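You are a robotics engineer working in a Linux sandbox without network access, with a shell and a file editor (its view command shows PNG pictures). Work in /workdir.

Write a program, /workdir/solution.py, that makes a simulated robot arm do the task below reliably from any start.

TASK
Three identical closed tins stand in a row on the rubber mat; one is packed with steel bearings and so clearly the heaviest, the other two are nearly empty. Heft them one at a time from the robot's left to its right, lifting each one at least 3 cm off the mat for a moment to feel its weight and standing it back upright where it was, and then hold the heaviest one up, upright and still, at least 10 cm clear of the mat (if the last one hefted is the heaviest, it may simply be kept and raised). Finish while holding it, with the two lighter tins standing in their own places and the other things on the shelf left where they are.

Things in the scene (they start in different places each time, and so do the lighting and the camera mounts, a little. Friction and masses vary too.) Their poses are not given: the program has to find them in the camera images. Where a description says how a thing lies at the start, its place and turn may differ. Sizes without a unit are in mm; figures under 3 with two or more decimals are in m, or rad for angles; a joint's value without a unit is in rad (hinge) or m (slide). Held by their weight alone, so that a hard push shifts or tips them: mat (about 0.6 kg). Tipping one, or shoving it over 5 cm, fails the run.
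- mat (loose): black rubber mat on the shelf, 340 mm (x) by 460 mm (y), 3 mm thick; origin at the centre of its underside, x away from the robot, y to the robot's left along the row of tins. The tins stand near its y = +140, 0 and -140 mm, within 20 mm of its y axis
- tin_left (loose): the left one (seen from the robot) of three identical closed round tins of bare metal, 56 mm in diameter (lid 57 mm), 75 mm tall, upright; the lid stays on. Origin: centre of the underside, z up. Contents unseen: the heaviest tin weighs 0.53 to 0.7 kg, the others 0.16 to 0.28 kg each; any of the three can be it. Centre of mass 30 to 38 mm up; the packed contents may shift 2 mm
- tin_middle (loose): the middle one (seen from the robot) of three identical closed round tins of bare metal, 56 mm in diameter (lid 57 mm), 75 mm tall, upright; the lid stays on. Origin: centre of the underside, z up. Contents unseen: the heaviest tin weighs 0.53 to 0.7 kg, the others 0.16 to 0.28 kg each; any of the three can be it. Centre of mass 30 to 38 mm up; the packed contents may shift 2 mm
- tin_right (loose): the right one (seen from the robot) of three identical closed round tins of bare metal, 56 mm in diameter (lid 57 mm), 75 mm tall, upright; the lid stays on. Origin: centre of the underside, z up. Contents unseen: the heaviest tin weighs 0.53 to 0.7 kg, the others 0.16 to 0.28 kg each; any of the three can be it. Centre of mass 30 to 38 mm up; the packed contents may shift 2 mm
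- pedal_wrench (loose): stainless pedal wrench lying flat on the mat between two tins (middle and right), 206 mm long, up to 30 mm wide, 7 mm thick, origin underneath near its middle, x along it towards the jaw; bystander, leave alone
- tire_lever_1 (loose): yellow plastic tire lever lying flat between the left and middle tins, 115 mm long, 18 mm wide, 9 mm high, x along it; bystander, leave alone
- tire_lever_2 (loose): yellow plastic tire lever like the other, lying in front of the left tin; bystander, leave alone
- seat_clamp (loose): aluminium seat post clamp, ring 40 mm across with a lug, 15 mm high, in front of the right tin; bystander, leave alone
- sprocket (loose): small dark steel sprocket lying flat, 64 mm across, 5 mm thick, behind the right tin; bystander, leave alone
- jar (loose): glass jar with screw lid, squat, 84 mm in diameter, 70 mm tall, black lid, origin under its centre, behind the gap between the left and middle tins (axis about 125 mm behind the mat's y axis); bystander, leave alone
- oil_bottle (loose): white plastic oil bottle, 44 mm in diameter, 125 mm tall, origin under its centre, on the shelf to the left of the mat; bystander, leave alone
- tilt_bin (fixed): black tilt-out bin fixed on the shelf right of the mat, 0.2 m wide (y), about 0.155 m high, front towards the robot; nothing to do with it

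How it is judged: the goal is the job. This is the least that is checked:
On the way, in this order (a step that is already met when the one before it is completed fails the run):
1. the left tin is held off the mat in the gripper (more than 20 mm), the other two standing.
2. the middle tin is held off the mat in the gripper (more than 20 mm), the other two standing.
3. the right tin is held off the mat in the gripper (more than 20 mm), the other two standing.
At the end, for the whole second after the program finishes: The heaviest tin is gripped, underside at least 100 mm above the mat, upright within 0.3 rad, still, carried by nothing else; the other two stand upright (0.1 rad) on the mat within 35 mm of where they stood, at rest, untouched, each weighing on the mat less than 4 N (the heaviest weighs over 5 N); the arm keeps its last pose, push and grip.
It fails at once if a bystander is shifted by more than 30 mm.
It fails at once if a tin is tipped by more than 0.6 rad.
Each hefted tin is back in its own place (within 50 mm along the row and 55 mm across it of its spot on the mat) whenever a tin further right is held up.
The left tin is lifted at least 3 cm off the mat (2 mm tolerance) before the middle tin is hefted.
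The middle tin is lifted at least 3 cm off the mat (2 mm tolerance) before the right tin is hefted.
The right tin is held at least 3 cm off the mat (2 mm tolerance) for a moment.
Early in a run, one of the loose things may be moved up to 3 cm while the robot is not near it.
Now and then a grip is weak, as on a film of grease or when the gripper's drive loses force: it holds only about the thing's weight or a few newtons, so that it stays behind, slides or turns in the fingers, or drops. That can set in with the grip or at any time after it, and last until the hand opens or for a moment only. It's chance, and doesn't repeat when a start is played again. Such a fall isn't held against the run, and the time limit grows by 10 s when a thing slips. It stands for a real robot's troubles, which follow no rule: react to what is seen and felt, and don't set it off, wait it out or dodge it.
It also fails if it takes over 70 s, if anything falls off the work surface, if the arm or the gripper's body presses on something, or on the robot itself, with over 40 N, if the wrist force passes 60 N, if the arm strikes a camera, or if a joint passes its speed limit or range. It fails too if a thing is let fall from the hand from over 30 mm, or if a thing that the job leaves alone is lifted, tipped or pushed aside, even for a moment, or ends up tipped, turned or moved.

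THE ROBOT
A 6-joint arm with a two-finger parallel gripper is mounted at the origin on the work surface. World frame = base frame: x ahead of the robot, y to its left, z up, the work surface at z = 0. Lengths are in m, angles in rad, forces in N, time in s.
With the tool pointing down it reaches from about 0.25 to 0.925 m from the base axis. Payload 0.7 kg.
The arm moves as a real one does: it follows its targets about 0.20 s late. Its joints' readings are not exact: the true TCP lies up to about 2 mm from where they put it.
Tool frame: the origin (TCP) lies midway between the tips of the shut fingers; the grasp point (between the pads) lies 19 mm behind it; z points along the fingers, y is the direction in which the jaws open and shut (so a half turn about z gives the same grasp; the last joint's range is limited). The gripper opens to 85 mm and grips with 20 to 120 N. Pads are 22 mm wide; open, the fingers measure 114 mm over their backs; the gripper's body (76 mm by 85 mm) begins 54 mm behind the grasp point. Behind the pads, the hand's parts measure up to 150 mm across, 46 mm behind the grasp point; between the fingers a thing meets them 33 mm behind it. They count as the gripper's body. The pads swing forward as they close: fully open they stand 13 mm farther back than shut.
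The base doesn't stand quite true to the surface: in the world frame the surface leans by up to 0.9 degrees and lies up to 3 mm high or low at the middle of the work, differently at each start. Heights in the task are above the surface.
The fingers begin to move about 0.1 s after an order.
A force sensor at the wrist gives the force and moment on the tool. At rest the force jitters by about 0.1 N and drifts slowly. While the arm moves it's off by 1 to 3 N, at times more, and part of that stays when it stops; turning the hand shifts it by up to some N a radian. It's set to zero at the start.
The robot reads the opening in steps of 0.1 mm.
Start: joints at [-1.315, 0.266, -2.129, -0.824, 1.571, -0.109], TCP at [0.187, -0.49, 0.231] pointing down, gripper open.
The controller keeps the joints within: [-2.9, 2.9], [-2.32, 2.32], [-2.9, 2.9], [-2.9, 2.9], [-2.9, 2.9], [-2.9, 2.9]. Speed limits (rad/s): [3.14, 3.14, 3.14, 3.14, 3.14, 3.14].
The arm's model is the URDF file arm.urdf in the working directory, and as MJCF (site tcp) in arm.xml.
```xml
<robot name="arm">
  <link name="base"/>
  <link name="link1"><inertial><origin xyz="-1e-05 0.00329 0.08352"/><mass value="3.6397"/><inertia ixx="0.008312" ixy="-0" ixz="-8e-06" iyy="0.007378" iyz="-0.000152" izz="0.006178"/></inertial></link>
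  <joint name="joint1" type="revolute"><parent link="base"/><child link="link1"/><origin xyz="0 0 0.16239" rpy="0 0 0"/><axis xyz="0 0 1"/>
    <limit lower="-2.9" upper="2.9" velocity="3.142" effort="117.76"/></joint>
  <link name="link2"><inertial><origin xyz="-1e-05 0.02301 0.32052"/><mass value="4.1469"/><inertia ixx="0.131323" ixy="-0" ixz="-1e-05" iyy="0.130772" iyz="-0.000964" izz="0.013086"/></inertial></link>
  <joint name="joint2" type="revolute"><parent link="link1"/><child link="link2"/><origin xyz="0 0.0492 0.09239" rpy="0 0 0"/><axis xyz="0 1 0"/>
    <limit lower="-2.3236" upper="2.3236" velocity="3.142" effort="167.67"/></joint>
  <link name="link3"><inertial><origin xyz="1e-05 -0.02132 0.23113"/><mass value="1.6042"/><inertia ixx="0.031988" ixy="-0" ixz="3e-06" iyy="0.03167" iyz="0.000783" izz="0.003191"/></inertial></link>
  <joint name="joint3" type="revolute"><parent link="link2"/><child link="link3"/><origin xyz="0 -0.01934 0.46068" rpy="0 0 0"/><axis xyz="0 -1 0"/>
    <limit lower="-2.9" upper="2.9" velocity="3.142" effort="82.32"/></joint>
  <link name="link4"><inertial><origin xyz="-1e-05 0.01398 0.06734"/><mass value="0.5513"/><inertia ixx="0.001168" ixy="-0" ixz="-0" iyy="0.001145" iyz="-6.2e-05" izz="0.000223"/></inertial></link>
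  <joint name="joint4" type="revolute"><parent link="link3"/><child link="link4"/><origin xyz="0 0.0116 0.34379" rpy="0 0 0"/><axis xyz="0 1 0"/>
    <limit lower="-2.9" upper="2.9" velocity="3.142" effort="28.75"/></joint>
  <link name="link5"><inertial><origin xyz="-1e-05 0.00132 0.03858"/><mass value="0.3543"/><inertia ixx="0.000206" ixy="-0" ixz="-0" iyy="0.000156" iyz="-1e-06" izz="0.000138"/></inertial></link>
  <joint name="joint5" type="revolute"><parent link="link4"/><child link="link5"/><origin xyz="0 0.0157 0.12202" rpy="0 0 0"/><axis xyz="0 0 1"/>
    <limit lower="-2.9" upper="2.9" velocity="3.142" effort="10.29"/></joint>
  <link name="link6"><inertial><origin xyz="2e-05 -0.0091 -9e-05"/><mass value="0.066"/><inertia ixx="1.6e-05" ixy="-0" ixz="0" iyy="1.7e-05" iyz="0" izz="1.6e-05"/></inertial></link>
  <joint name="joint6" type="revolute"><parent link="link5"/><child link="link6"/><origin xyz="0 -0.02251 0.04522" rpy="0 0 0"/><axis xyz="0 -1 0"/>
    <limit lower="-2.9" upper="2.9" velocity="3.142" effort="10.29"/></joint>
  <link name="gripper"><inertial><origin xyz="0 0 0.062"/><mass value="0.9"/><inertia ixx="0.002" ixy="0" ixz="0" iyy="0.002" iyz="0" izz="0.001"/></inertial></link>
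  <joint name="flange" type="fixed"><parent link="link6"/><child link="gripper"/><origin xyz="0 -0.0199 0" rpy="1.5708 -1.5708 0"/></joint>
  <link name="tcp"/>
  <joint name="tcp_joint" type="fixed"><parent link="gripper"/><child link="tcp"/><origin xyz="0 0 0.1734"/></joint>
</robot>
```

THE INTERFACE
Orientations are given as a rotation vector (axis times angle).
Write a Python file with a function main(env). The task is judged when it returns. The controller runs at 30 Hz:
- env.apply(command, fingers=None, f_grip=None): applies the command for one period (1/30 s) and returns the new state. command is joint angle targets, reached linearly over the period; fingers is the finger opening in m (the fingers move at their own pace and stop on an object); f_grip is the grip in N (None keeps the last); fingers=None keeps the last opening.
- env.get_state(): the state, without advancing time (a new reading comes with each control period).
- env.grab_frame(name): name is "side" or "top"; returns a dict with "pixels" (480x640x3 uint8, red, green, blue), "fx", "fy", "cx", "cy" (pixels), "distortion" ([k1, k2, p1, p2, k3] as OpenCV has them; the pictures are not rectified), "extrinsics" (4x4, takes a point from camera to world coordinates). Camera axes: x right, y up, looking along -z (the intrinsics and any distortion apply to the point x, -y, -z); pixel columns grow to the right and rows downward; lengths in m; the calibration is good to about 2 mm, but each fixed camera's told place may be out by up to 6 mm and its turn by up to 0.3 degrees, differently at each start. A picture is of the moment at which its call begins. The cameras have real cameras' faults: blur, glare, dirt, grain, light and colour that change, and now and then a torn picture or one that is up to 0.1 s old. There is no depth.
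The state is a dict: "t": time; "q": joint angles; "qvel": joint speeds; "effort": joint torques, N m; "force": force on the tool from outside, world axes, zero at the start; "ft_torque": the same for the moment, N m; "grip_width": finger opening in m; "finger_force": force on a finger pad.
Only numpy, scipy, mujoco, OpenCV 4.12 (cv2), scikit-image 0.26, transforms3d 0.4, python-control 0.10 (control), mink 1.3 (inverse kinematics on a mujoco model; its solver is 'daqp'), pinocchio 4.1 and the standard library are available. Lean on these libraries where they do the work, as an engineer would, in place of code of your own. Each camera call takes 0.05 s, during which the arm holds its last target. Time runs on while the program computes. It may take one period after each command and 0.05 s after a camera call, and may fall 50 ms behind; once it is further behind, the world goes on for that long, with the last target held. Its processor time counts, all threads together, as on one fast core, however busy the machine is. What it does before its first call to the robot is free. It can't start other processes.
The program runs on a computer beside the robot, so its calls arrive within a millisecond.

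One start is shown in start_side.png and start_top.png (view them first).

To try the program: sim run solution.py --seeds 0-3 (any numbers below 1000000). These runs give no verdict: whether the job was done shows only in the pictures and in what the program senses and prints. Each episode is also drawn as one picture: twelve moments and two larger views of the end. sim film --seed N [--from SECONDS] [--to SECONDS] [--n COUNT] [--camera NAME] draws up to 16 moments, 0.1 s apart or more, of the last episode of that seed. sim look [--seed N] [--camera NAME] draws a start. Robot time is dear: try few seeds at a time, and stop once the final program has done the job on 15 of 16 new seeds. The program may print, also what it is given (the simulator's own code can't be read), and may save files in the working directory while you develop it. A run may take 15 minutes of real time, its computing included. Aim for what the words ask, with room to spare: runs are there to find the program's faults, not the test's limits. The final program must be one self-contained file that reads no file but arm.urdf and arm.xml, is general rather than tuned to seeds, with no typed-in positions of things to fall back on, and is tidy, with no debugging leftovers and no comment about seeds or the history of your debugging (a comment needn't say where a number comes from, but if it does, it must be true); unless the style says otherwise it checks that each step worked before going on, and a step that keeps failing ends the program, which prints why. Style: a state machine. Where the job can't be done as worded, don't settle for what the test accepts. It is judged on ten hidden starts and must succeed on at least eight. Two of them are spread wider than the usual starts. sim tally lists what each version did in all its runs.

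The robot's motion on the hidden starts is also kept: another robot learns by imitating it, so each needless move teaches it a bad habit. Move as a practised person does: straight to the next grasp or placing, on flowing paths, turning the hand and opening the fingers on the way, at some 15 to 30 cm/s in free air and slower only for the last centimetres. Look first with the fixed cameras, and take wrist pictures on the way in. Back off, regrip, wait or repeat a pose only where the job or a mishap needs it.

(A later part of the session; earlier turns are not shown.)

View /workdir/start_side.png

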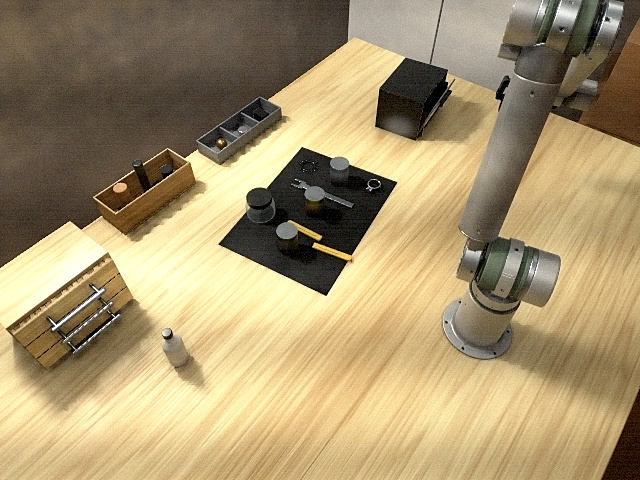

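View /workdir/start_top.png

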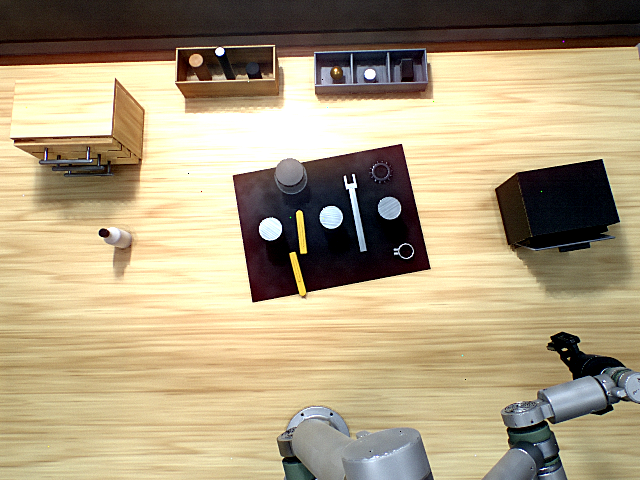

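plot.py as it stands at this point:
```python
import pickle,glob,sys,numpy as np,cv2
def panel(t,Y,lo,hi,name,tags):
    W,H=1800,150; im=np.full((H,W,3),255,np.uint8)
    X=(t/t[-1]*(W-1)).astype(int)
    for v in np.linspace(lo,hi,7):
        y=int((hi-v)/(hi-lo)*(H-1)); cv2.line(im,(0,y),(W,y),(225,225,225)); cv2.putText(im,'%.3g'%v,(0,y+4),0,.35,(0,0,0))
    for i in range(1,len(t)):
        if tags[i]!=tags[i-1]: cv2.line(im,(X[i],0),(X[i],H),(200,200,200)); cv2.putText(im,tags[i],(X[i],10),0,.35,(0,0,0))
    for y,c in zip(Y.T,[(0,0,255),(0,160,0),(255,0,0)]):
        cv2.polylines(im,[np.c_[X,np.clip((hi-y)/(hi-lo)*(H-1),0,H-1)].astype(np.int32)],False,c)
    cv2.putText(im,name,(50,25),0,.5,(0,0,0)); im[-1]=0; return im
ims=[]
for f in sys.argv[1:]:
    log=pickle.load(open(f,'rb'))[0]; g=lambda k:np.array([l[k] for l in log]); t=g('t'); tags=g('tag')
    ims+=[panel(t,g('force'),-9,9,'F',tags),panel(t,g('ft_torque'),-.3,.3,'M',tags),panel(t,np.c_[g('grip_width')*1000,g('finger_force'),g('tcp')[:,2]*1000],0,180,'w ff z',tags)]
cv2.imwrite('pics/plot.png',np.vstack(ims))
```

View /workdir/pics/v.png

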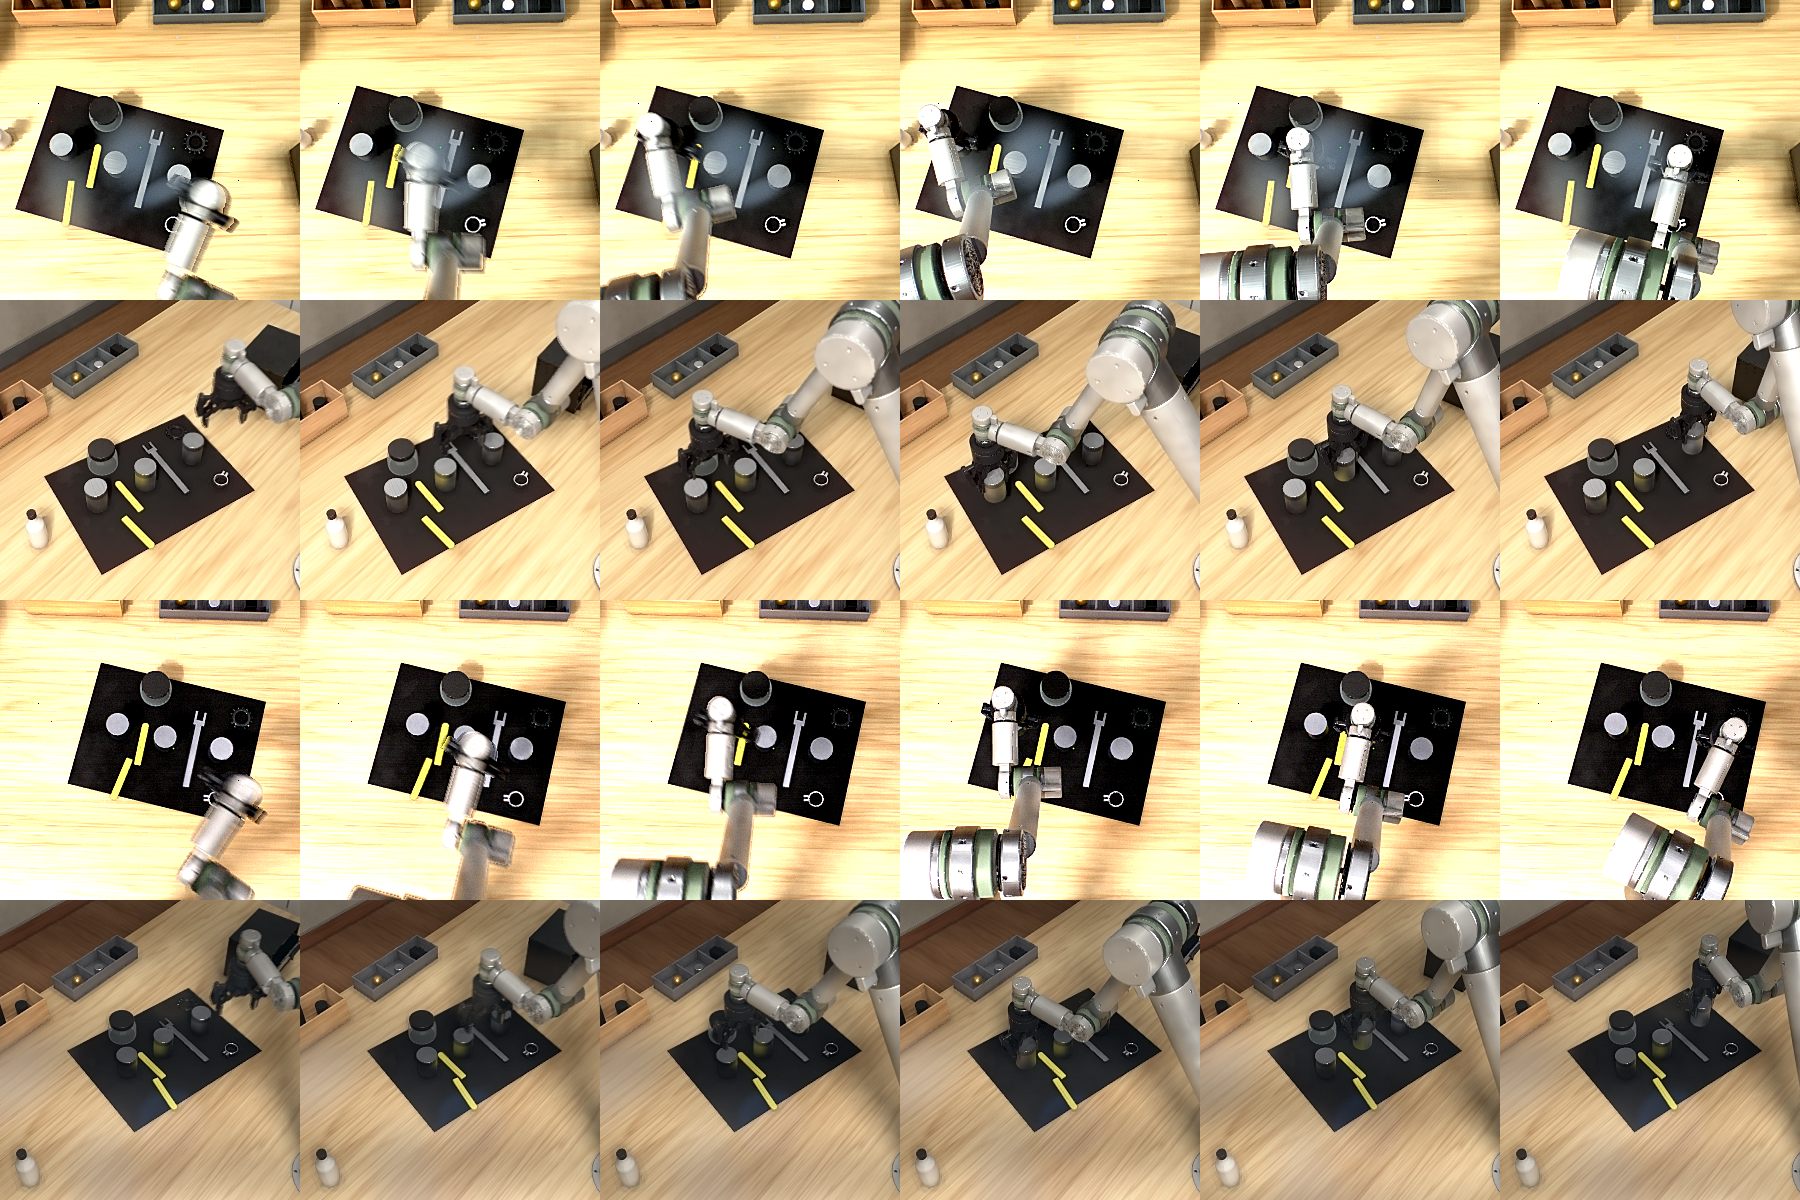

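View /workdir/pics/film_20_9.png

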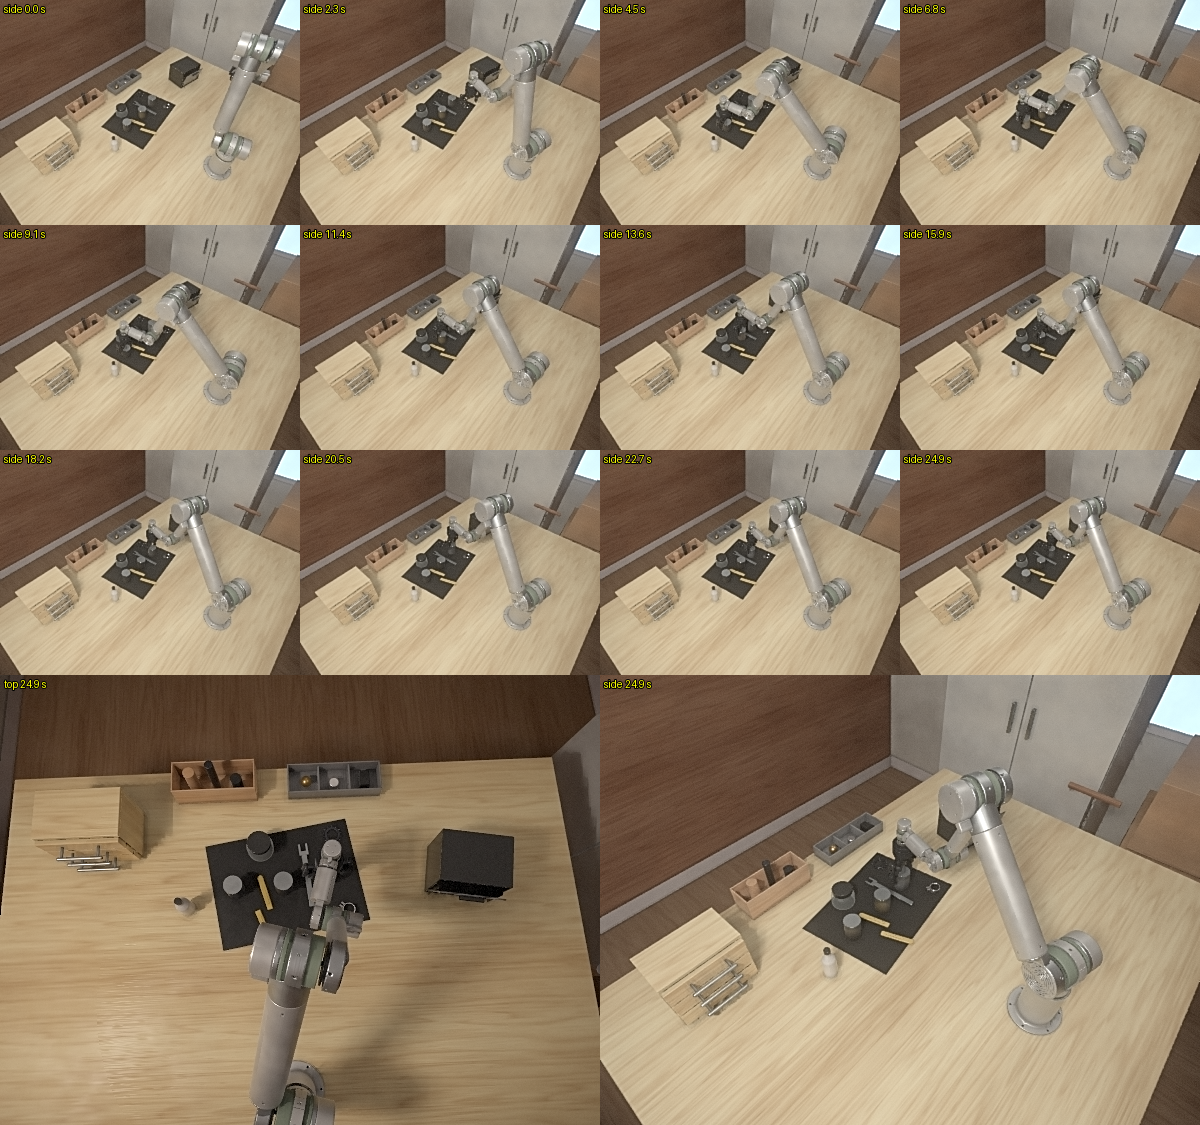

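```bash
cd /workdir; sed '/for i,p in enumerate(tins):/,$d' proto.py > exp.py; cat >> exp.py <<'E'
    np.set_printoptions(precision=1,suppress=True)
    move([(0,3.3,np.r_[tins[0]+[0,-.001],0.11,yaw]-pose),(2.8,0.9,[0,0,-0.072,0])],'go')
    def show(n): l=log[-1]; print(n,'z %.1f/%.1f w %.1f ff %.1f'%(pose[2]*1000,l['tcp'][2]*1000,l['grip_width']*1000,l['finger_force']),l['force'])
    for z in (.034,.038,.042,.048,.054,.060,.066):
        move([(0,0.3,[0,0,z-pose[2],0])],'m'); wait(.3,'w'); wait(.5,'g',fingers=0,f_grip=40); show('grip')
        move([(0,0.3,[0,0,.008,0])],'m'); wait(.4,'w'); show('  up40')
        wait(.4,'w',f_grip=20); show('  up20')
        move([(0,0.3,[0,0,-.008,0])],'m'); wait(.3,'w')
        if z in (.048,.060):
            for k in range(45):
                pose[2]-=0.0002; step(pose,'push')
                if k%5==4: show('     push')
                if np.linalg.norm(log[-1]['force'])>42: show('stop'); break
        wait(.4,'o',fingers=0.075)
E
sim run exp.py --seeds 11
```

```text
seed 11: ran (29.37 s)
  peaks (forces smoothed over 0.04 s; joint_speed as a share of its limit): {'wrist_N': 53.28, 'joint_speed': 0.3}
  printed:
    grip z 34.0/34.4 w 55.4 ff 42.9 [-1.2 -0.   5.3]
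      up40 z 42.0/41.2 w 55.4 ff 43.5 [ 0.  -0.2 -5.2]
      up20 z 42.0/41.8 w 55.4 ff 43.5 [ 0.2 -0.2 -5.2]
    grip z 38.0/38.2 w 55.2 ff 42.7 [-1.9  0.3  2.8]
      up40 z 46.0/45.8 w 55.2 ff 43.3 [ 0.   0.  -5.3]
      up20 z 46.0/45.9 w 55.2 ff 43.3 [ 0.1 -0.1 -5.3]
    grip z 42.0/42.4 w 54.7 ff 25.8 [ 0.5 -0.1 -0.2]
      up40 z 50.0/50.1 w 55.7 ff 2.3 [0.8 1.4 0.4]
      up20 z 50.0/50.3 w 54.7 ff 21.0 [-0.1  1.6  2. ]
    grip z 48.0/47.9 w 54.2 ff 42.3 [-1.9  1.5  2.3]
      up40 z 56.0/55.8 w 54.2 ff 43.1 [ 0.1 -0.1 -5.2]
      up20 z 56.0/55.9 w 54.2 ff 43.1 [ 0.1  0.1 -5.2]
         push z 47.0/48.3 w 54.2 ff 43.1 [ 0.5  0.  -5. ]
         push z 46.0/47.9 w 54.2 ff 44.1 [-4.8 -1.   5.3]
         push z 45.0/48.0 w 54.2 ff 45.0 [-10.9  -1.8  16.9]
         push z 44.0/48.1 w 54.2 ff 45.9 [-14.6  -2.7  25.6]
         push z 43.0/48.2 w 54.2 ff 46.9 [-17.1  -4.2  33.1]
    stop z 42.4/48.2 w 54.2 ff 47.4 [-18.9  -5.1  38.4]
    grip z 54.0/54.3 w 54.0 ff 42.4 [-1.5  0.5  2.1]
      up40 z 62.0/61.5 w 54.0 ff 43.1 [ 0.3 -0.  -5.4]
      up20 z 62.0/61.7 w 54.0 ff 43.1 [ 0.4 -0.1 -5.3]
    grip z 60.0/60.3 w 53.8 ff 42.0 [-2.7  1.1  3.1]
      up40 z 68.0/67.8 w 53.8 ff 43.0 [ 0.3 -0.  -5.3]
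      up20 z 68.0/67.9 w 53.8 ff 43.0 [ 0.4 -0.  -5.1]
         push z 59.0/60.5 w 53.8 ff 43.0 [ 0.1  0.3 -5. ]
         push z 58.0/60.3 w 53.8 ff 44.0 [-4.4 -1.6  5.9]
         push z 57.0/60.4 w 53.8 ff 45.0 [-8.9 -4.3 16.2]
         push z 56.0/60.4 w 53.8 ff 45.9 [-12.4  -4.9  25.1]
         push z 55.0/60.5 w 53.8 ff 46.7 [-15.3  -5.5  33. ]
    stop z 54.4/60.6 w 53.8 ff 47.2 [-17.3  -6.1  38.4]
    grip z 66.0/66.2 w 53.3 ff 41.4 [-2.2  1.7  4.7]
      up40 z 74.0/73.6 w 53.1 ff 42.9 [ 0.1 -0.2 -5.2]
      up20 z 74.0/73.9 w 53.1 ff 42.9 [ 0.2 -0.1 -5.4]
seed 11 drawn, picture: /workdir/pics/film_21_11.png
1 run
```

```bash
cd /workdir; cat > solution.py <<'E'
"""Heft three tins from left to right, then hold the heaviest one up.

The fixed cameras find the lids, the wrist sensor weighs the tins and feels
contact, and the fingers' opening and force show when a tin slips.

    survey -> approach -> grip -> heft -> set_down -> release -> approach ...
                            `-------`---> hold_up -> done

A tin that slips is set down and gripped afresh; one that drops is looked for.
"""
import itertools
from dataclasses import dataclass

import cv2
import mink
import mujoco
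import numpy as np
from skimage.feature import peak_local_max

PERIOD = 1 / 30
UP = np.array([0.0, 0.0, 1.0, 0.0])     # hand poses are (x, y, z, yaw)

# Scene (m)
LID_RADIUS = 0.0285
LID_Z = 0.078
TIN_SPACING = 0.14
ROW_TOLERANCE = 0.075
REACH_CENTRE = (0.575, 0.0)             # the area searched for the tins
REACH_HALF = (0.35, 0.55)

# Vision
MIN_RIM_SCORE = 5.0                     # grey levels per mm across a lid's rim
SIDE_SHARE = 0.35                       # the oblique camera counts for less
WRIST_HEIGHT = 0.24                     # the wrist's round cap above the TCP

# Motion (m, m/s)
GRASP_Z = LID_Z - 0.040
CLEAR_Z = LID_Z + 0.022
HEFT_LIFT = 0.048
HOLD_LIFT = 0.130
TRAVEL_SPEED = 0.28
LIFT_SPEED = 0.20
DESCENT_SPEED = 0.15
LOWERING_SPEED = 0.09
CREEP_SPEED = 0.014

# Fingers (m, m/s, N)
OPEN = 0.085
SQUEEZE = 0.040
EMPTY_WIDTH = 0.050
SLIP_WIDTH = 0.00035                    # the opening narrows as a tin slides out
CLOSING_SPEED = 0.07
GRIP_FORCE = 40.0

# Wrist sensor (N, N m)
TOUCH_MOMENT = 0.08
TOUCH_FORCE = 1.5
BUMP_FORCE = 7.0
MIN_WEIGHT = 0.6
WEIGHT_MARGIN = 1.2

MAX_TRIES = 5


class Failure(Exception):
    """The job cannot go on."""


def plane_view(frame, centre, half, step):
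    """Resample a picture onto the lids' plane (rows: x, columns: y).

    Returns the grey image and the world position of its first pixel.
    """
    cells = np.round(np.asarray(half) / step).astype(int)
    corner = np.asarray(centre) - step * cells
    grid_to_world = np.array([[0, step, corner[0]], [step, 0, corner[1]],
                              [0, 0, LID_Z], [0, 0, 1]])
    world_to_camera = np.diag([1, -1, -1]) @ np.linalg.inv(frame["extrinsics"])[:3]
    intrinsics = np.array([[frame["fx"], 0, frame["cx"]],
                           [0, frame["fy"], frame["cy"]], [0, 0, 1]])
    maps = cv2.initUndistortRectifyMap(
        intrinsics, np.asarray(frame["distortion"], float),
        np.linalg.inv(world_to_camera @ grid_to_world), np.eye(3),
        (2 * cells[::-1] + 1).tolist(), cv2.CV_32FC1)
    grey = cv2.cvtColor(frame["pixels"], cv2.COLOR_RGB2GRAY).astype(np.float32)
    return cv2.remap(grey, *maps, cv2.INTER_LINEAR, borderMode=cv2.BORDER_REPLICATE), corner


def find_lids(frame, centre, half, step=0.001, count=1):
    """Centres of bright lid-sized discs in an area, the clearest first."""
    view, corner = plane_view(frame, centre, np.add(half, LID_RADIUS), step)
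    gx, gy = np.gradient(cv2.GaussianBlur(view, (0, 0), 0.002 / step), step * 1000)
    angles = np.linspace(0, 2 * np.pi, 24, endpoint=False, dtype=np.float32)
    radius = LID_RADIUS / step
    votes = np.zeros_like(view)
    for c, s in zip(np.cos(angles), np.sin(angles)):
        edge = -(c * gx + s * gy) - np.abs(c * gy - s * gx)
        to_centre = np.float32([[1, 0, -s * radius], [0, 1, -c * radius]])
        # The root makes a faint whole rim outvote a bright fragment.
        votes += cv2.warpAffine(np.sqrt(np.maximum(edge, 0)), to_centre, view.shape[::-1])
    peaks = peak_local_max((votes / len(angles)) ** 2, min_distance=int(radius),
                           threshold_abs=MIN_RIM_SCORE, num_peaks=count, exclude_border=False)
    return list(corner + step * peaks)


def pick_row(lids):
    """The clearest three lids that are spaced like the row, left to right."""
    for trio in itertools.combinations(lids, 3):
        left, middle, right = sorted(trio, key=lambda xy: -xy[1])
        if (abs(np.linalg.norm(left - right) - 2 * TIN_SPACING) < ROW_TOLERANCE
                and np.linalg.norm((left + right) / 2 - middle) < ROW_TOLERANCE):
            return left, middle, right
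    return None


def shadow_on_lids(frame, point):
    """The spot in the lids' plane that a point hides from the camera."""
    eye = frame["extrinsics"][:3, 3]
    return (eye + (point - eye) * (eye[2] - LID_Z) / (eye[2] - point[2]))[:2]


@dataclass
class Stroke:
    """A straight move with smooth ramps. Strokes that overlap add up to a curve."""
    delta: np.ndarray
    start: float
    span: float         # from the start of speeding up to the start of braking
    ramp: float

    @property
    def end(self):
        return self.start + self.span + self.ramp

    def offset(self, now):
        def run_up(t):
            u = np.clip(t, 0, self.ramp)
            return (u - self.ramp / np.pi * np.sin(np.pi * u / self.ramp)) / 2 + max(t - self.ramp, 0)
        t = now - self.start
        return self.delta * (run_up(t) - run_up(t - self.span)) / self.span


class Arm:
    """Moves the downward-pointing hand along strokes and reads its sensors."""

    def __init__(self, env):
        model = mujoco.MjModel.from_xml_path("arm.xml")
        self.commanded = mink.Configuration(model)
        self.measured = mink.Configuration(model)
        self.task = mink.FrameTask("tcp", "site", position_cost=1.0, orientation_cost=0.3)
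        self.limits = [mink.ConfigurationLimit(model)]
        self.env = env
        self.state = env.get_state()
        self.commanded.update(self.state["q"])
        self.fingers = OPEN
        self.clock = 0.0
        self.origin = self.pose
        self.strokes = []

    @property
    def pose(self):
        self.measured.update(self.state["q"])
        tcp = self.measured.get_transform_frame_to_world("tcp", "site")
        return np.append(tcp.translation(), tcp.rotation().compute_yaw_radians())

    @property
    def goal(self):
        return self.origin + sum(stroke.delta for stroke in self.strokes)

    @property
    def moving(self):
        return any(self.clock < stroke.end for stroke in self.strokes)

    @property
    def width(self):
        return self.state["grip_width"]

    @property
    def force_up(self):
        return self.state["force"][2]

    def move(self, delta, speed, ramp=0.3, overlap=0.0):
        """Queue a stroke that starts `overlap` seconds before the last one ends."""
        start = max([self.clock] + [stroke.end - overlap for stroke in self.strokes])
        span = max(np.linalg.norm(delta[:3]) / speed, ramp)
        self.strokes.append(Stroke(np.asarray(delta), start, span, ramp))

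    def move_to_height(self, z, speed, ramp=0.3, overlap=0.0):
        self.move((z - self.goal[2]) * UP, speed, ramp, overlap)

    def halt(self):
        """Drop the queued strokes and stay where the hand is."""
        self.origin, self.strokes = self.pose, []

    def step(self):
        """Run one control period."""
        self.clock += PERIOD
        target = self.origin + sum(stroke.offset(self.clock) for stroke in self.strokes)
        if not self.moving:
            self.origin, self.strokes = target, []
        self.task.set_target(mink.SE3.from_rotation_and_translation(
            mink.SO3.from_rpy_radians(np.pi, 0.0, target[3]), target[:3]))
        for _ in range(2):
            velocity = mink.solve_ik(self.commanded, [self.task], PERIOD, "daqp",
                                     damping=1e-6, limits=self.limits)
            self.commanded.integrate_inplace(velocity, PERIOD)
        self.state = self.env.apply(self.commanded.q, fingers=self.fingers, f_grip=GRIP_FORCE)

    def follow(self):
        """Step through the queued strokes until the hand catches up, yielding each period."""
        while self.moving:
            self.step()
            yield
        for _ in self.periods(0.4):
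            yield
            if np.linalg.norm((self.goal - self.pose)[:3]) < 0.003:
                return

    def periods(self, seconds):
        """Step for a time, yielding each period."""
        for _ in range(round(seconds / PERIOD)):
            self.step()
            yield


@dataclass
class Tin:
    name: str
    xy: np.ndarray              # where it stands now
    home: np.ndarray = None     # where it stood when first gripped
    weight: float = None        # known once it has been hefted
    seen: bool = True           # whether the last look showed it
    mishaps: int = 0


class Job:
    """The state machine. Each state is a method that returns the next state."""

    def __init__(self, env):
        self.env = env
        self.arm = Arm(env)
        self.tins = []
        self.tin = None         # the one being handled
        self.bias = {}          # per camera: what to add to the positions it reports
        self.row = None         # unit vector to the left along the row, and the jaws' axis
        self.tare = 0.0         # vertical force with the hand empty
        self.grip_z = GRASP_Z
        self.grip_width = OPEN

    def run(self):
        state = self.survey
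        while state is not None:
            state = state()

    # Sensing

    @property
    def load(self):
        return self.tare - self.arm.force_up

    @property
    def dropped(self):
        return self.arm.width < EMPTY_WIDTH

    @property
    def slipping(self):
        return (abs(self.arm.width - self.grip_width) > SLIP_WIDTH
                or self.arm.state["finger_force"] < GRIP_FORCE / 2)

    def sight(self, camera, tins, window):
        """Update the tins that one picture shows; returns whether any had moved."""
        frame = self.env.grab_frame(camera)
        wrist = shadow_on_lids(frame, (self.arm.pose + WRIST_HEIGHT * UP)[:3])
        moved = False
        for tin in tins:
            lids = find_lids(frame, tin.xy - self.bias[camera], (window, window))
            # The wrist's cap looks much like a lid.
            tin.seen = bool(lids) and np.linalg.norm(lids[0] - wrist) > 1.5 * LID_RADIUS
            if tin.seen:
                xy = lids[0] + self.bias[camera]
                moved |= np.linalg.norm(xy - tin.xy) > 0.003
                tin.xy = xy
        return moved

    def look(self, tins, window=0.04):
        """Update the tins' places, with the side camera too if the next tin is hidden."""
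        for camera in ("top", "side"):
            for _ in range(MAX_TRIES):
                if not self.sight(camera, tins, window):
                    break
                for _ in self.arm.periods(0.1):
                    pass
            if self.tin.seen:
                return
            tins = [self.tin]

    def lift_and_weigh(self, height):
        """Raise the tin over its own place; returns its weight, or None if it slips."""
        arm = self.arm
        target = np.array([*self.tin.home, self.grip_z + height, arm.goal[3]])
        if np.linalg.norm((target - arm.goal)[:2]) < 0.008:
            arm.move_to_height(target[2], LIFT_SPEED)
        else:
            arm.move_to_height(target[2], LIFT_SPEED)
            arm.move(target - arm.goal, LIFT_SPEED, overlap=0.2)
        loads = []
        for _ in itertools.chain(arm.follow(), arm.periods(0.3)):
            if self.slipping:
                arm.halt()
                return None
            loads.append(self.load)
        weight = np.median(loads[-6:])
        lifted = arm.pose[2] > target[2] - 0.005
        return weight if lifted and weight > MIN_WEIGHT else None

    # Decisions

    def mishap(self, what):
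        self.tin.mishaps += 1
        print(f"{self.arm.state['t']:.1f} s: {self.tin.name} tin: {what}")
        if self.tin.mishaps >= MAX_TRIES:
            raise Failure(f"{MAX_TRIES} mishaps with the {self.tin.name} tin, the last: {what}")

    @property
    def all_hefted(self):
        return all(tin.weight is not None for tin in self.tins)

    def next_tin(self):
        """The leftmost tin still to be hefted, or else the heaviest."""
        if self.all_hefted:
            _, second, heaviest = sorted(self.tins, key=lambda tin: tin.weight)
            if heaviest.weight - second.weight > WEIGHT_MARGIN:
                return heaviest
            self.mishap("no tin felt clearly the heaviest")
            for tin in self.tins:
                tin.weight = None
        return next(tin for tin in self.tins if tin.weight is None)

    # States

    def survey(self):
        """Find the row from above and weigh the two cameras' views of it together."""
        for _ in range(2 * MAX_TRIES):
            top = self.env.grab_frame("top")
            row = pick_row(find_lids(top, REACH_CENTRE, REACH_HALF, step=0.0025, count=6))
            lids = [lid for xy in row or () for lid in find_lids(top, xy, (0.01, 0.01))]
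            if len(lids) == 3:
                break
        else:
            raise Failure("the top camera shows no row of three tins")
        side = self.env.grab_frame("side")
        gaps = [lid - xy for xy in lids for lid in find_lids(side, xy, (0.03, 0.03))]
        gap = np.median(gaps, axis=0) if gaps else np.zeros(2)
        self.bias = {"top": SIDE_SHARE * gap, "side": (SIDE_SHARE - 1) * gap}
        self.tins = [Tin(name, xy + self.bias["top"])
                     for name, xy in zip(("left", "middle", "right"), lids)]
        self.row = (lids[0] - lids[2]) / np.linalg.norm(lids[0] - lids[2])
        self.tin = self.next_tin()
        return self.approach

    def approach(self):
        """Arc over the lids and come down with the open fingers around the tin."""
        arm, tin = self.arm, self.tin
        yaw = np.arctan2(-self.row[0], self.row[1])

        def distance():
            return np.linalg.norm(tin.xy - arm.pose[:2])

        if distance() > 0.008 or arm.goal[2] > CLEAR_Z:
            if arm.goal[2] < CLEAR_Z:
                arm.move_to_height(CLEAR_Z, LIFT_SPEED)
            arm.move([*tin.xy, CLEAR_Z, yaw] - arm.goal, TRAVEL_SPEED, ramp=0.4, overlap=0.3)
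        if tin.home is None and distance() > 2 * TIN_SPACING:
            # After a long way, look again just before the hand hides the tin.
            while arm.moving and distance() > 0.19:
                arm.step()
            self.look(self.tins)
            arm.move(np.append(tin.xy - arm.goal[:2], [0, 0]), TRAVEL_SPEED, ramp=0.2, overlap=0.4)
        if not tin.seen:
            arm.move_to_height(LID_Z, DESCENT_SPEED, overlap=0.3)
            arm.move_to_height(LID_Z - 0.025, CREEP_SPEED, ramp=0.1, overlap=0.1)
        arm.move_to_height(GRASP_Z, DESCENT_SPEED, ramp=0.35, overlap=0.3 if tin.seen else 0.1)
        for _ in arm.follow():
            if self.load < -BUMP_FORCE and arm.pose[2] < CLEAR_Z:
                arm.halt()
                self.mishap("a finger met something on the way down")
                return self.search
        return self.grip

    def grip(self):
        """Close the fingers, centring the hand on the tin if one of them touches early."""
        arm, tin = self.arm, self.tin
        forces, moments = [], []
        across = np.array([self.row[1], -self.row[0], 0.0])
        offset = np.zeros(2)
        for _ in arm.periods(1.5):
            arm.fingers = max(arm.fingers - CLOSING_SPEED * PERIOD, SQUEEZE)
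            forces.append(arm.force_up)
            moments.append(arm.state["ft_torque"] @ across)
            push = moments[-1] - np.median(moments)
            slack = arm.width / 2 - LID_RADIUS
            if slack <= 0:
                break
            if abs(push) > TOUCH_MOMENT:
                offset = np.sign(push) * slack * self.row
                break
        self.tare = np.median(forces[-8:])
        if all(other.home is None for other in self.tins):
            # The first touch shows the cameras' error along the row.
            self.bias = {camera: bias + offset for camera, bias in self.bias.items()}
            for other in self.tins:
                other.xy = other.xy + offset
        if np.linalg.norm(offset) > 0.003:
            arm.move(np.append(offset, [0, 0]), DESCENT_SPEED, ramp=0.1)
            while arm.moving:
                arm.step()
        tin.xy = arm.goal[:2]
        if tin.home is None:
            tin.home = tin.xy

        arm.fingers = SQUEEZE
        widths = []
        for _ in arm.periods(1.0):
            if self.dropped:
                self.mishap("the fingers closed on nothing")
                return self.search
            widths = widths + [arm.width] if arm.state["finger_force"] > 0.8 * GRIP_FORCE else []
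            if len(widths) >= 3 and np.ptp(widths[-3:]) < SLIP_WIDTH / 2:
                self.grip_z, self.grip_width = arm.pose[2], arm.width
                return self.hold_up if self.all_hefted else self.heft
        self.mishap("the grip did not firm up")
        return self.release

    def heft(self):
        """Lift the tin for a moment and feel its weight."""
        tin = self.tin
        tin.weight = self.lift_and_weigh(HEFT_LIFT)
        if tin.weight is None:
            self.mishap("slipped while being hefted")
            return self.feel_down
        print(f"{self.arm.state['t']:.1f} s: {tin.name} tin weighs {tin.weight:.1f} N")
        return self.hold_up if self.next_tin() is tin and self.all_hefted else self.set_down

    def set_down(self):
        """Lower a firmly held tin to the height it came from, until the mat carries it."""
        arm = self.arm
        arm.move_to_height(self.grip_z + 0.004, LOWERING_SPEED)
        arm.move_to_height(self.grip_z - 0.003, CREEP_SPEED, ramp=0.1, overlap=0.25)
        for _ in arm.follow():
            if self.load < -TOUCH_FORCE and arm.pose[2] < self.grip_z + 0.004:
                arm.halt()
                return self.release
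            if self.slipping or self.load < -BUMP_FORCE:
                arm.halt()
                self.mishap("slipped on the way down")
                break
        return self.feel_down

    def feel_down(self):
        """Lower a tin that may hang low in the fingers, slowly from where it could touch."""
        arm = self.arm
        for _ in range(MAX_TRIES):
            if arm.goal[2] > LID_Z:
                arm.move_to_height(LID_Z, DESCENT_SPEED)
            arm.move_to_height(self.grip_z - 0.003, CREEP_SPEED, ramp=0.1, overlap=0.1)
            for _ in arm.follow():
                if self.dropped:
                    arm.halt()
                    print(f"{arm.state['t']:.1f} s: {self.tin.name} tin left the fingers")
                    return self.search
                if self.load < -TOUCH_FORCE and arm.pose[2] < LID_Z:
                    arm.halt()
                    break
            loads = [self.load for _ in arm.periods(0.3)]
            if self.dropped:
                return self.search
            if np.median(loads) < MIN_WEIGHT or arm.pose[2] < self.grip_z + 0.002:
                return self.release
        raise Failure(f"the mat does not take the {self.tin.name} tin's weight")

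    def release(self):
        """Open the fingers, and meanwhile look where the next tin stands."""
        arm, last = self.arm, self.tin
        arm.fingers = OPEN
        arm.step()
        last.xy, last.seen = arm.goal[:2], True
        self.tin = self.next_tin()
        if self.tin is not last:
            self.look([tin for tin in self.tins if tin is not last])
        for _ in arm.periods(2.0):
            if arm.width > 2 * LID_RADIUS + 0.006:
                return self.approach
        raise Failure("the fingers do not open")

    def search(self):
        """Take the hand out of the cameras' way and find the tin again."""
        arm, tin = self.arm, self.tin
        arm.fingers = OPEN
        aside = TIN_SPACING * (self.row if tin is self.tins[-1] else -self.row)
        arm.move_to_height(max(arm.goal[2], CLEAR_Z + 0.02), LIFT_SPEED)
        arm.move(np.append(aside, [0, 0]), TRAVEL_SPEED, overlap=0.2)
        for _ in arm.follow():
            pass
        for _ in arm.periods(0.5):
            self.look([tin], window=0.07)
            if tin.seen:
                break
        else:
            raise Failure(f"the {tin.name} tin is not standing near its place")
        astray = tin.home is not None and np.linalg.norm(tin.xy - tin.home) > 0.015
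        if astray and self.next_tin() is not tin:
            tin.weight = None       # hefting it again puts it back
        self.tin = self.next_tin()
        return self.approach

    def hold_up(self):
        """Raise the heaviest tin and check that all its weight hangs in a firm grip."""
        weight = self.lift_and_weigh(HOLD_LIFT)
        if weight is None or weight < self.tin.weight / 2:
            self.mishap("slipped while being held up")
            return self.feel_down
        print(f"{self.arm.state['t']:.1f} s: holding the {self.tin.name} tin ({weight:.1f} N), "
              f"raised {1000 * (self.arm.pose[2] - self.grip_z):.0f} mm")
        return None


def main(env):
    cv2.setNumThreads(1)
    try:
        Job(env).run()
    except Failure as failure:
        print(f"Stopped: {failure}")
E
python3 - <<'E'
s=open('/workdir/solution.py').read()
s=s.replace("""        if np.linalg.norm((target - arm.goal)[:2]) < 0.008:
            arm.move_to_height(target[2], LIFT_SPEED)
        else:
            arm.move_to_height(target[2], LIFT_SPEED)
""","""        arm.move_to_height(target[2], LIFT_SPEED)
        if np.linalg.norm(target - arm.goal) > 0.008:
""")
open('/workdir/solution.py','w').write(s)
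E
cat > tail.txt <<'E'

import pickle, sys, time
_main=main
def main(env):
    log=[];frames=[]
    st=Arm.step
    def step(self):
        st(self)
        f=sys._getframe(1)
        while f.f_back.f_code.co_name!='run': f=f.f_back
        log.append(dict(self.state,tag=f.f_code.co_name,tcp=self.pose[:3],cmd=self.commanded.get_transform_frame_to_world('tcp','site').translation()))
    Arm.step=step
    si=Job.sight
    def sight(self,c,tins,w):
        b=[t.xy.copy() for t in tins]; r=si(self,c,tins,w)
        print('   look %.1f'%self.arm.state['t'],c,[(t.name,bool(t.seen),np.round((t.xy-x)*1000).tolist()) for t,x in zip(tins,b)],np.round(self.bias['top']*1000,1)); return r
    Job.sight=sight
    try: _main(env)
    finally:
        n='/workdir/logs/d%d.pkl'%(time.time_ns()//1000000%100000000); print(n); pickle.dump((log,frames),open(n,'wb'))
E
cat solution.py tail.txt > dev.py; sim run dev.py --seeds 9-12; python3 plot.py $(ls -t logs/d* | head -4 | sort)
```

View /workdir/pics/plot.png

```text
seed 9: ran (22.75 s)
  peaks (forces smoothed over 0.04 s; joint_speed as a share of its limit): {'wrist_N': 23.24, 'joint_speed': 0.21}
  printed:
       look 2.6 top [('left', True, [0.0, 0.0]), ('middle', True, [1.0, -1.0]), ('right', True, [0.0, 0.0])] [-4.6  4.9]
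    4.8 s: left tin: slipped while being hefted
    7.9 s: left tin weighs 1.5 N
    8.2 s: left tin: slipped on the way down
       look 11.8 top [('middle', True, [0.0, 1.0]), ('right', True, [0.0, 0.0])] [-4.  -1.1]
    15.6 s: middle tin weighs 2.1 N
       look 16.7 top [('left', True, [-2.0, 1.0]), ('right', True, [0.0, 1.0])] [-4.  -1.1]
    20.3 s: right tin weighs 6.9 N
    21.4 s: holding the right tin (6.9 N), raised 129 mm
    /workdir/logs/d15173916.pkl
seed 10: ran (21.87 s)
  peaks (forces smoothed over 0.04 s; joint_speed as a share of its limit): {'wrist_N': 18.21, 'joint_speed': 0.21}
  printed:
       look 2.3 top [('left', True, [0.0, 0.0]), ('middle', True, [1.0, 0.0]), ('right', True, [0.0, 0.0])] [-1.1  3.5]
    5.4 s: left tin weighs 2.4 N
       look 6.5 top [('middle', True, [0.0, -0.0]), ('right', True, [0.0, 0.0])] [-1.6  1.1]
    10.3 s: middle tin weighs 5.8 N
       look 11.4 top [('left', True, [0.0, 1.0]), ('right', True, [0.0, 0.0])] [-1.6  1.1]
    15.2 s: right tin weighs 2.7 N
       look 16.3 top [('left', True, [0.0, 0.0]), ('middle', True, [0.0, 1.0])] [-1.6  1.1]
    20.6 s: holding the middle tin (5.5 N), raised 130 mm
    /workdir/logs/d15169381.pkl
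seed 11: ran (35.0 s)
  peaks (forces smoothed over 0.04 s; joint_speed as a share of its limit): {'wrist_N': 21.54, 'joint_speed': 0.23}
  printed:
       look 2.2 top [('left', True, [0.0, 0.0]), ('middle', True, [1.0, 0.0]), ('right', True, [0.0, 0.0])] [4.2 0.7]
    5.4 s: left tin weighs 5.4 N
       look 6.5 top [('middle', True, [-1.0, 0.0]), ('right', True, [0.0, 0.0])] [4.2 0.7]
    10.4 s: middle tin weighs 1.9 N
       look 11.5 top [('left', True, [0.0, 0.0]), ('right', True, [0.0, 0.0])] [4.2 0.7]
    14.8 s: right tin: slipped while being hefted
    21.2 s: right tin weighs 1.8 N
       look 22.4 top [('left', True, [0.0, 0.0]), ('middle', True, [0.0, 1.0])] [4.2 0.7]
    26.6 s: left tin: slipped while being held up
    33.7 s: holding the left tin (5.4 N), raised 129 mm
    /workdir/logs/d15200566.pkl
seed 12: ran (28.53 s)
  peaks (forces smoothed over 0.04 s; joint_speed as a share of its limit): {'wrist_N': 17.27, 'joint_speed': 0.22}
  printed:
       look 2.8 top [('left', True, [0.0, -1.0]), ('middle', False, [0.0, 0.0]), ('right', True, [0.0, 0.0])] [0.7 0.7]
    5.8 s: left tin: slipped while being hefted
    12.1 s: left tin weighs 1.9 N
       look 13.2 top [('middle', True, [0.0, 0.0]), ('right', True, [0.0, 0.0])] [ 0.2 -2.9]
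    17.0 s: middle tin weighs 5.4 N
       look 18.1 top [('left', True, [2.0, 1.0]), ('right', True, [0.0, 0.0])] [ 0.2 -2.9]
    21.9 s: right tin weighs 2.8 N
       look 23.0 top [('left', True, [0.0, 0.0]), ('middle', True, [0.0, 1.0])] [ 0.2 -2.9]
    27.2 s: holding the middle tin (5.5 N), raised 129 mm
    /workdir/logs/d15184188.pkl
seed 9 drawn, picture: /workdir/pics/film_25_9.png
seed 10 drawn, picture: /workdir/pics/film_25_10.png
seed 11 drawn, picture: /workdir/pics/film_25_11.png
seed 12 drawn, picture: /workdir/pics/film_25_12.png
4 run
```

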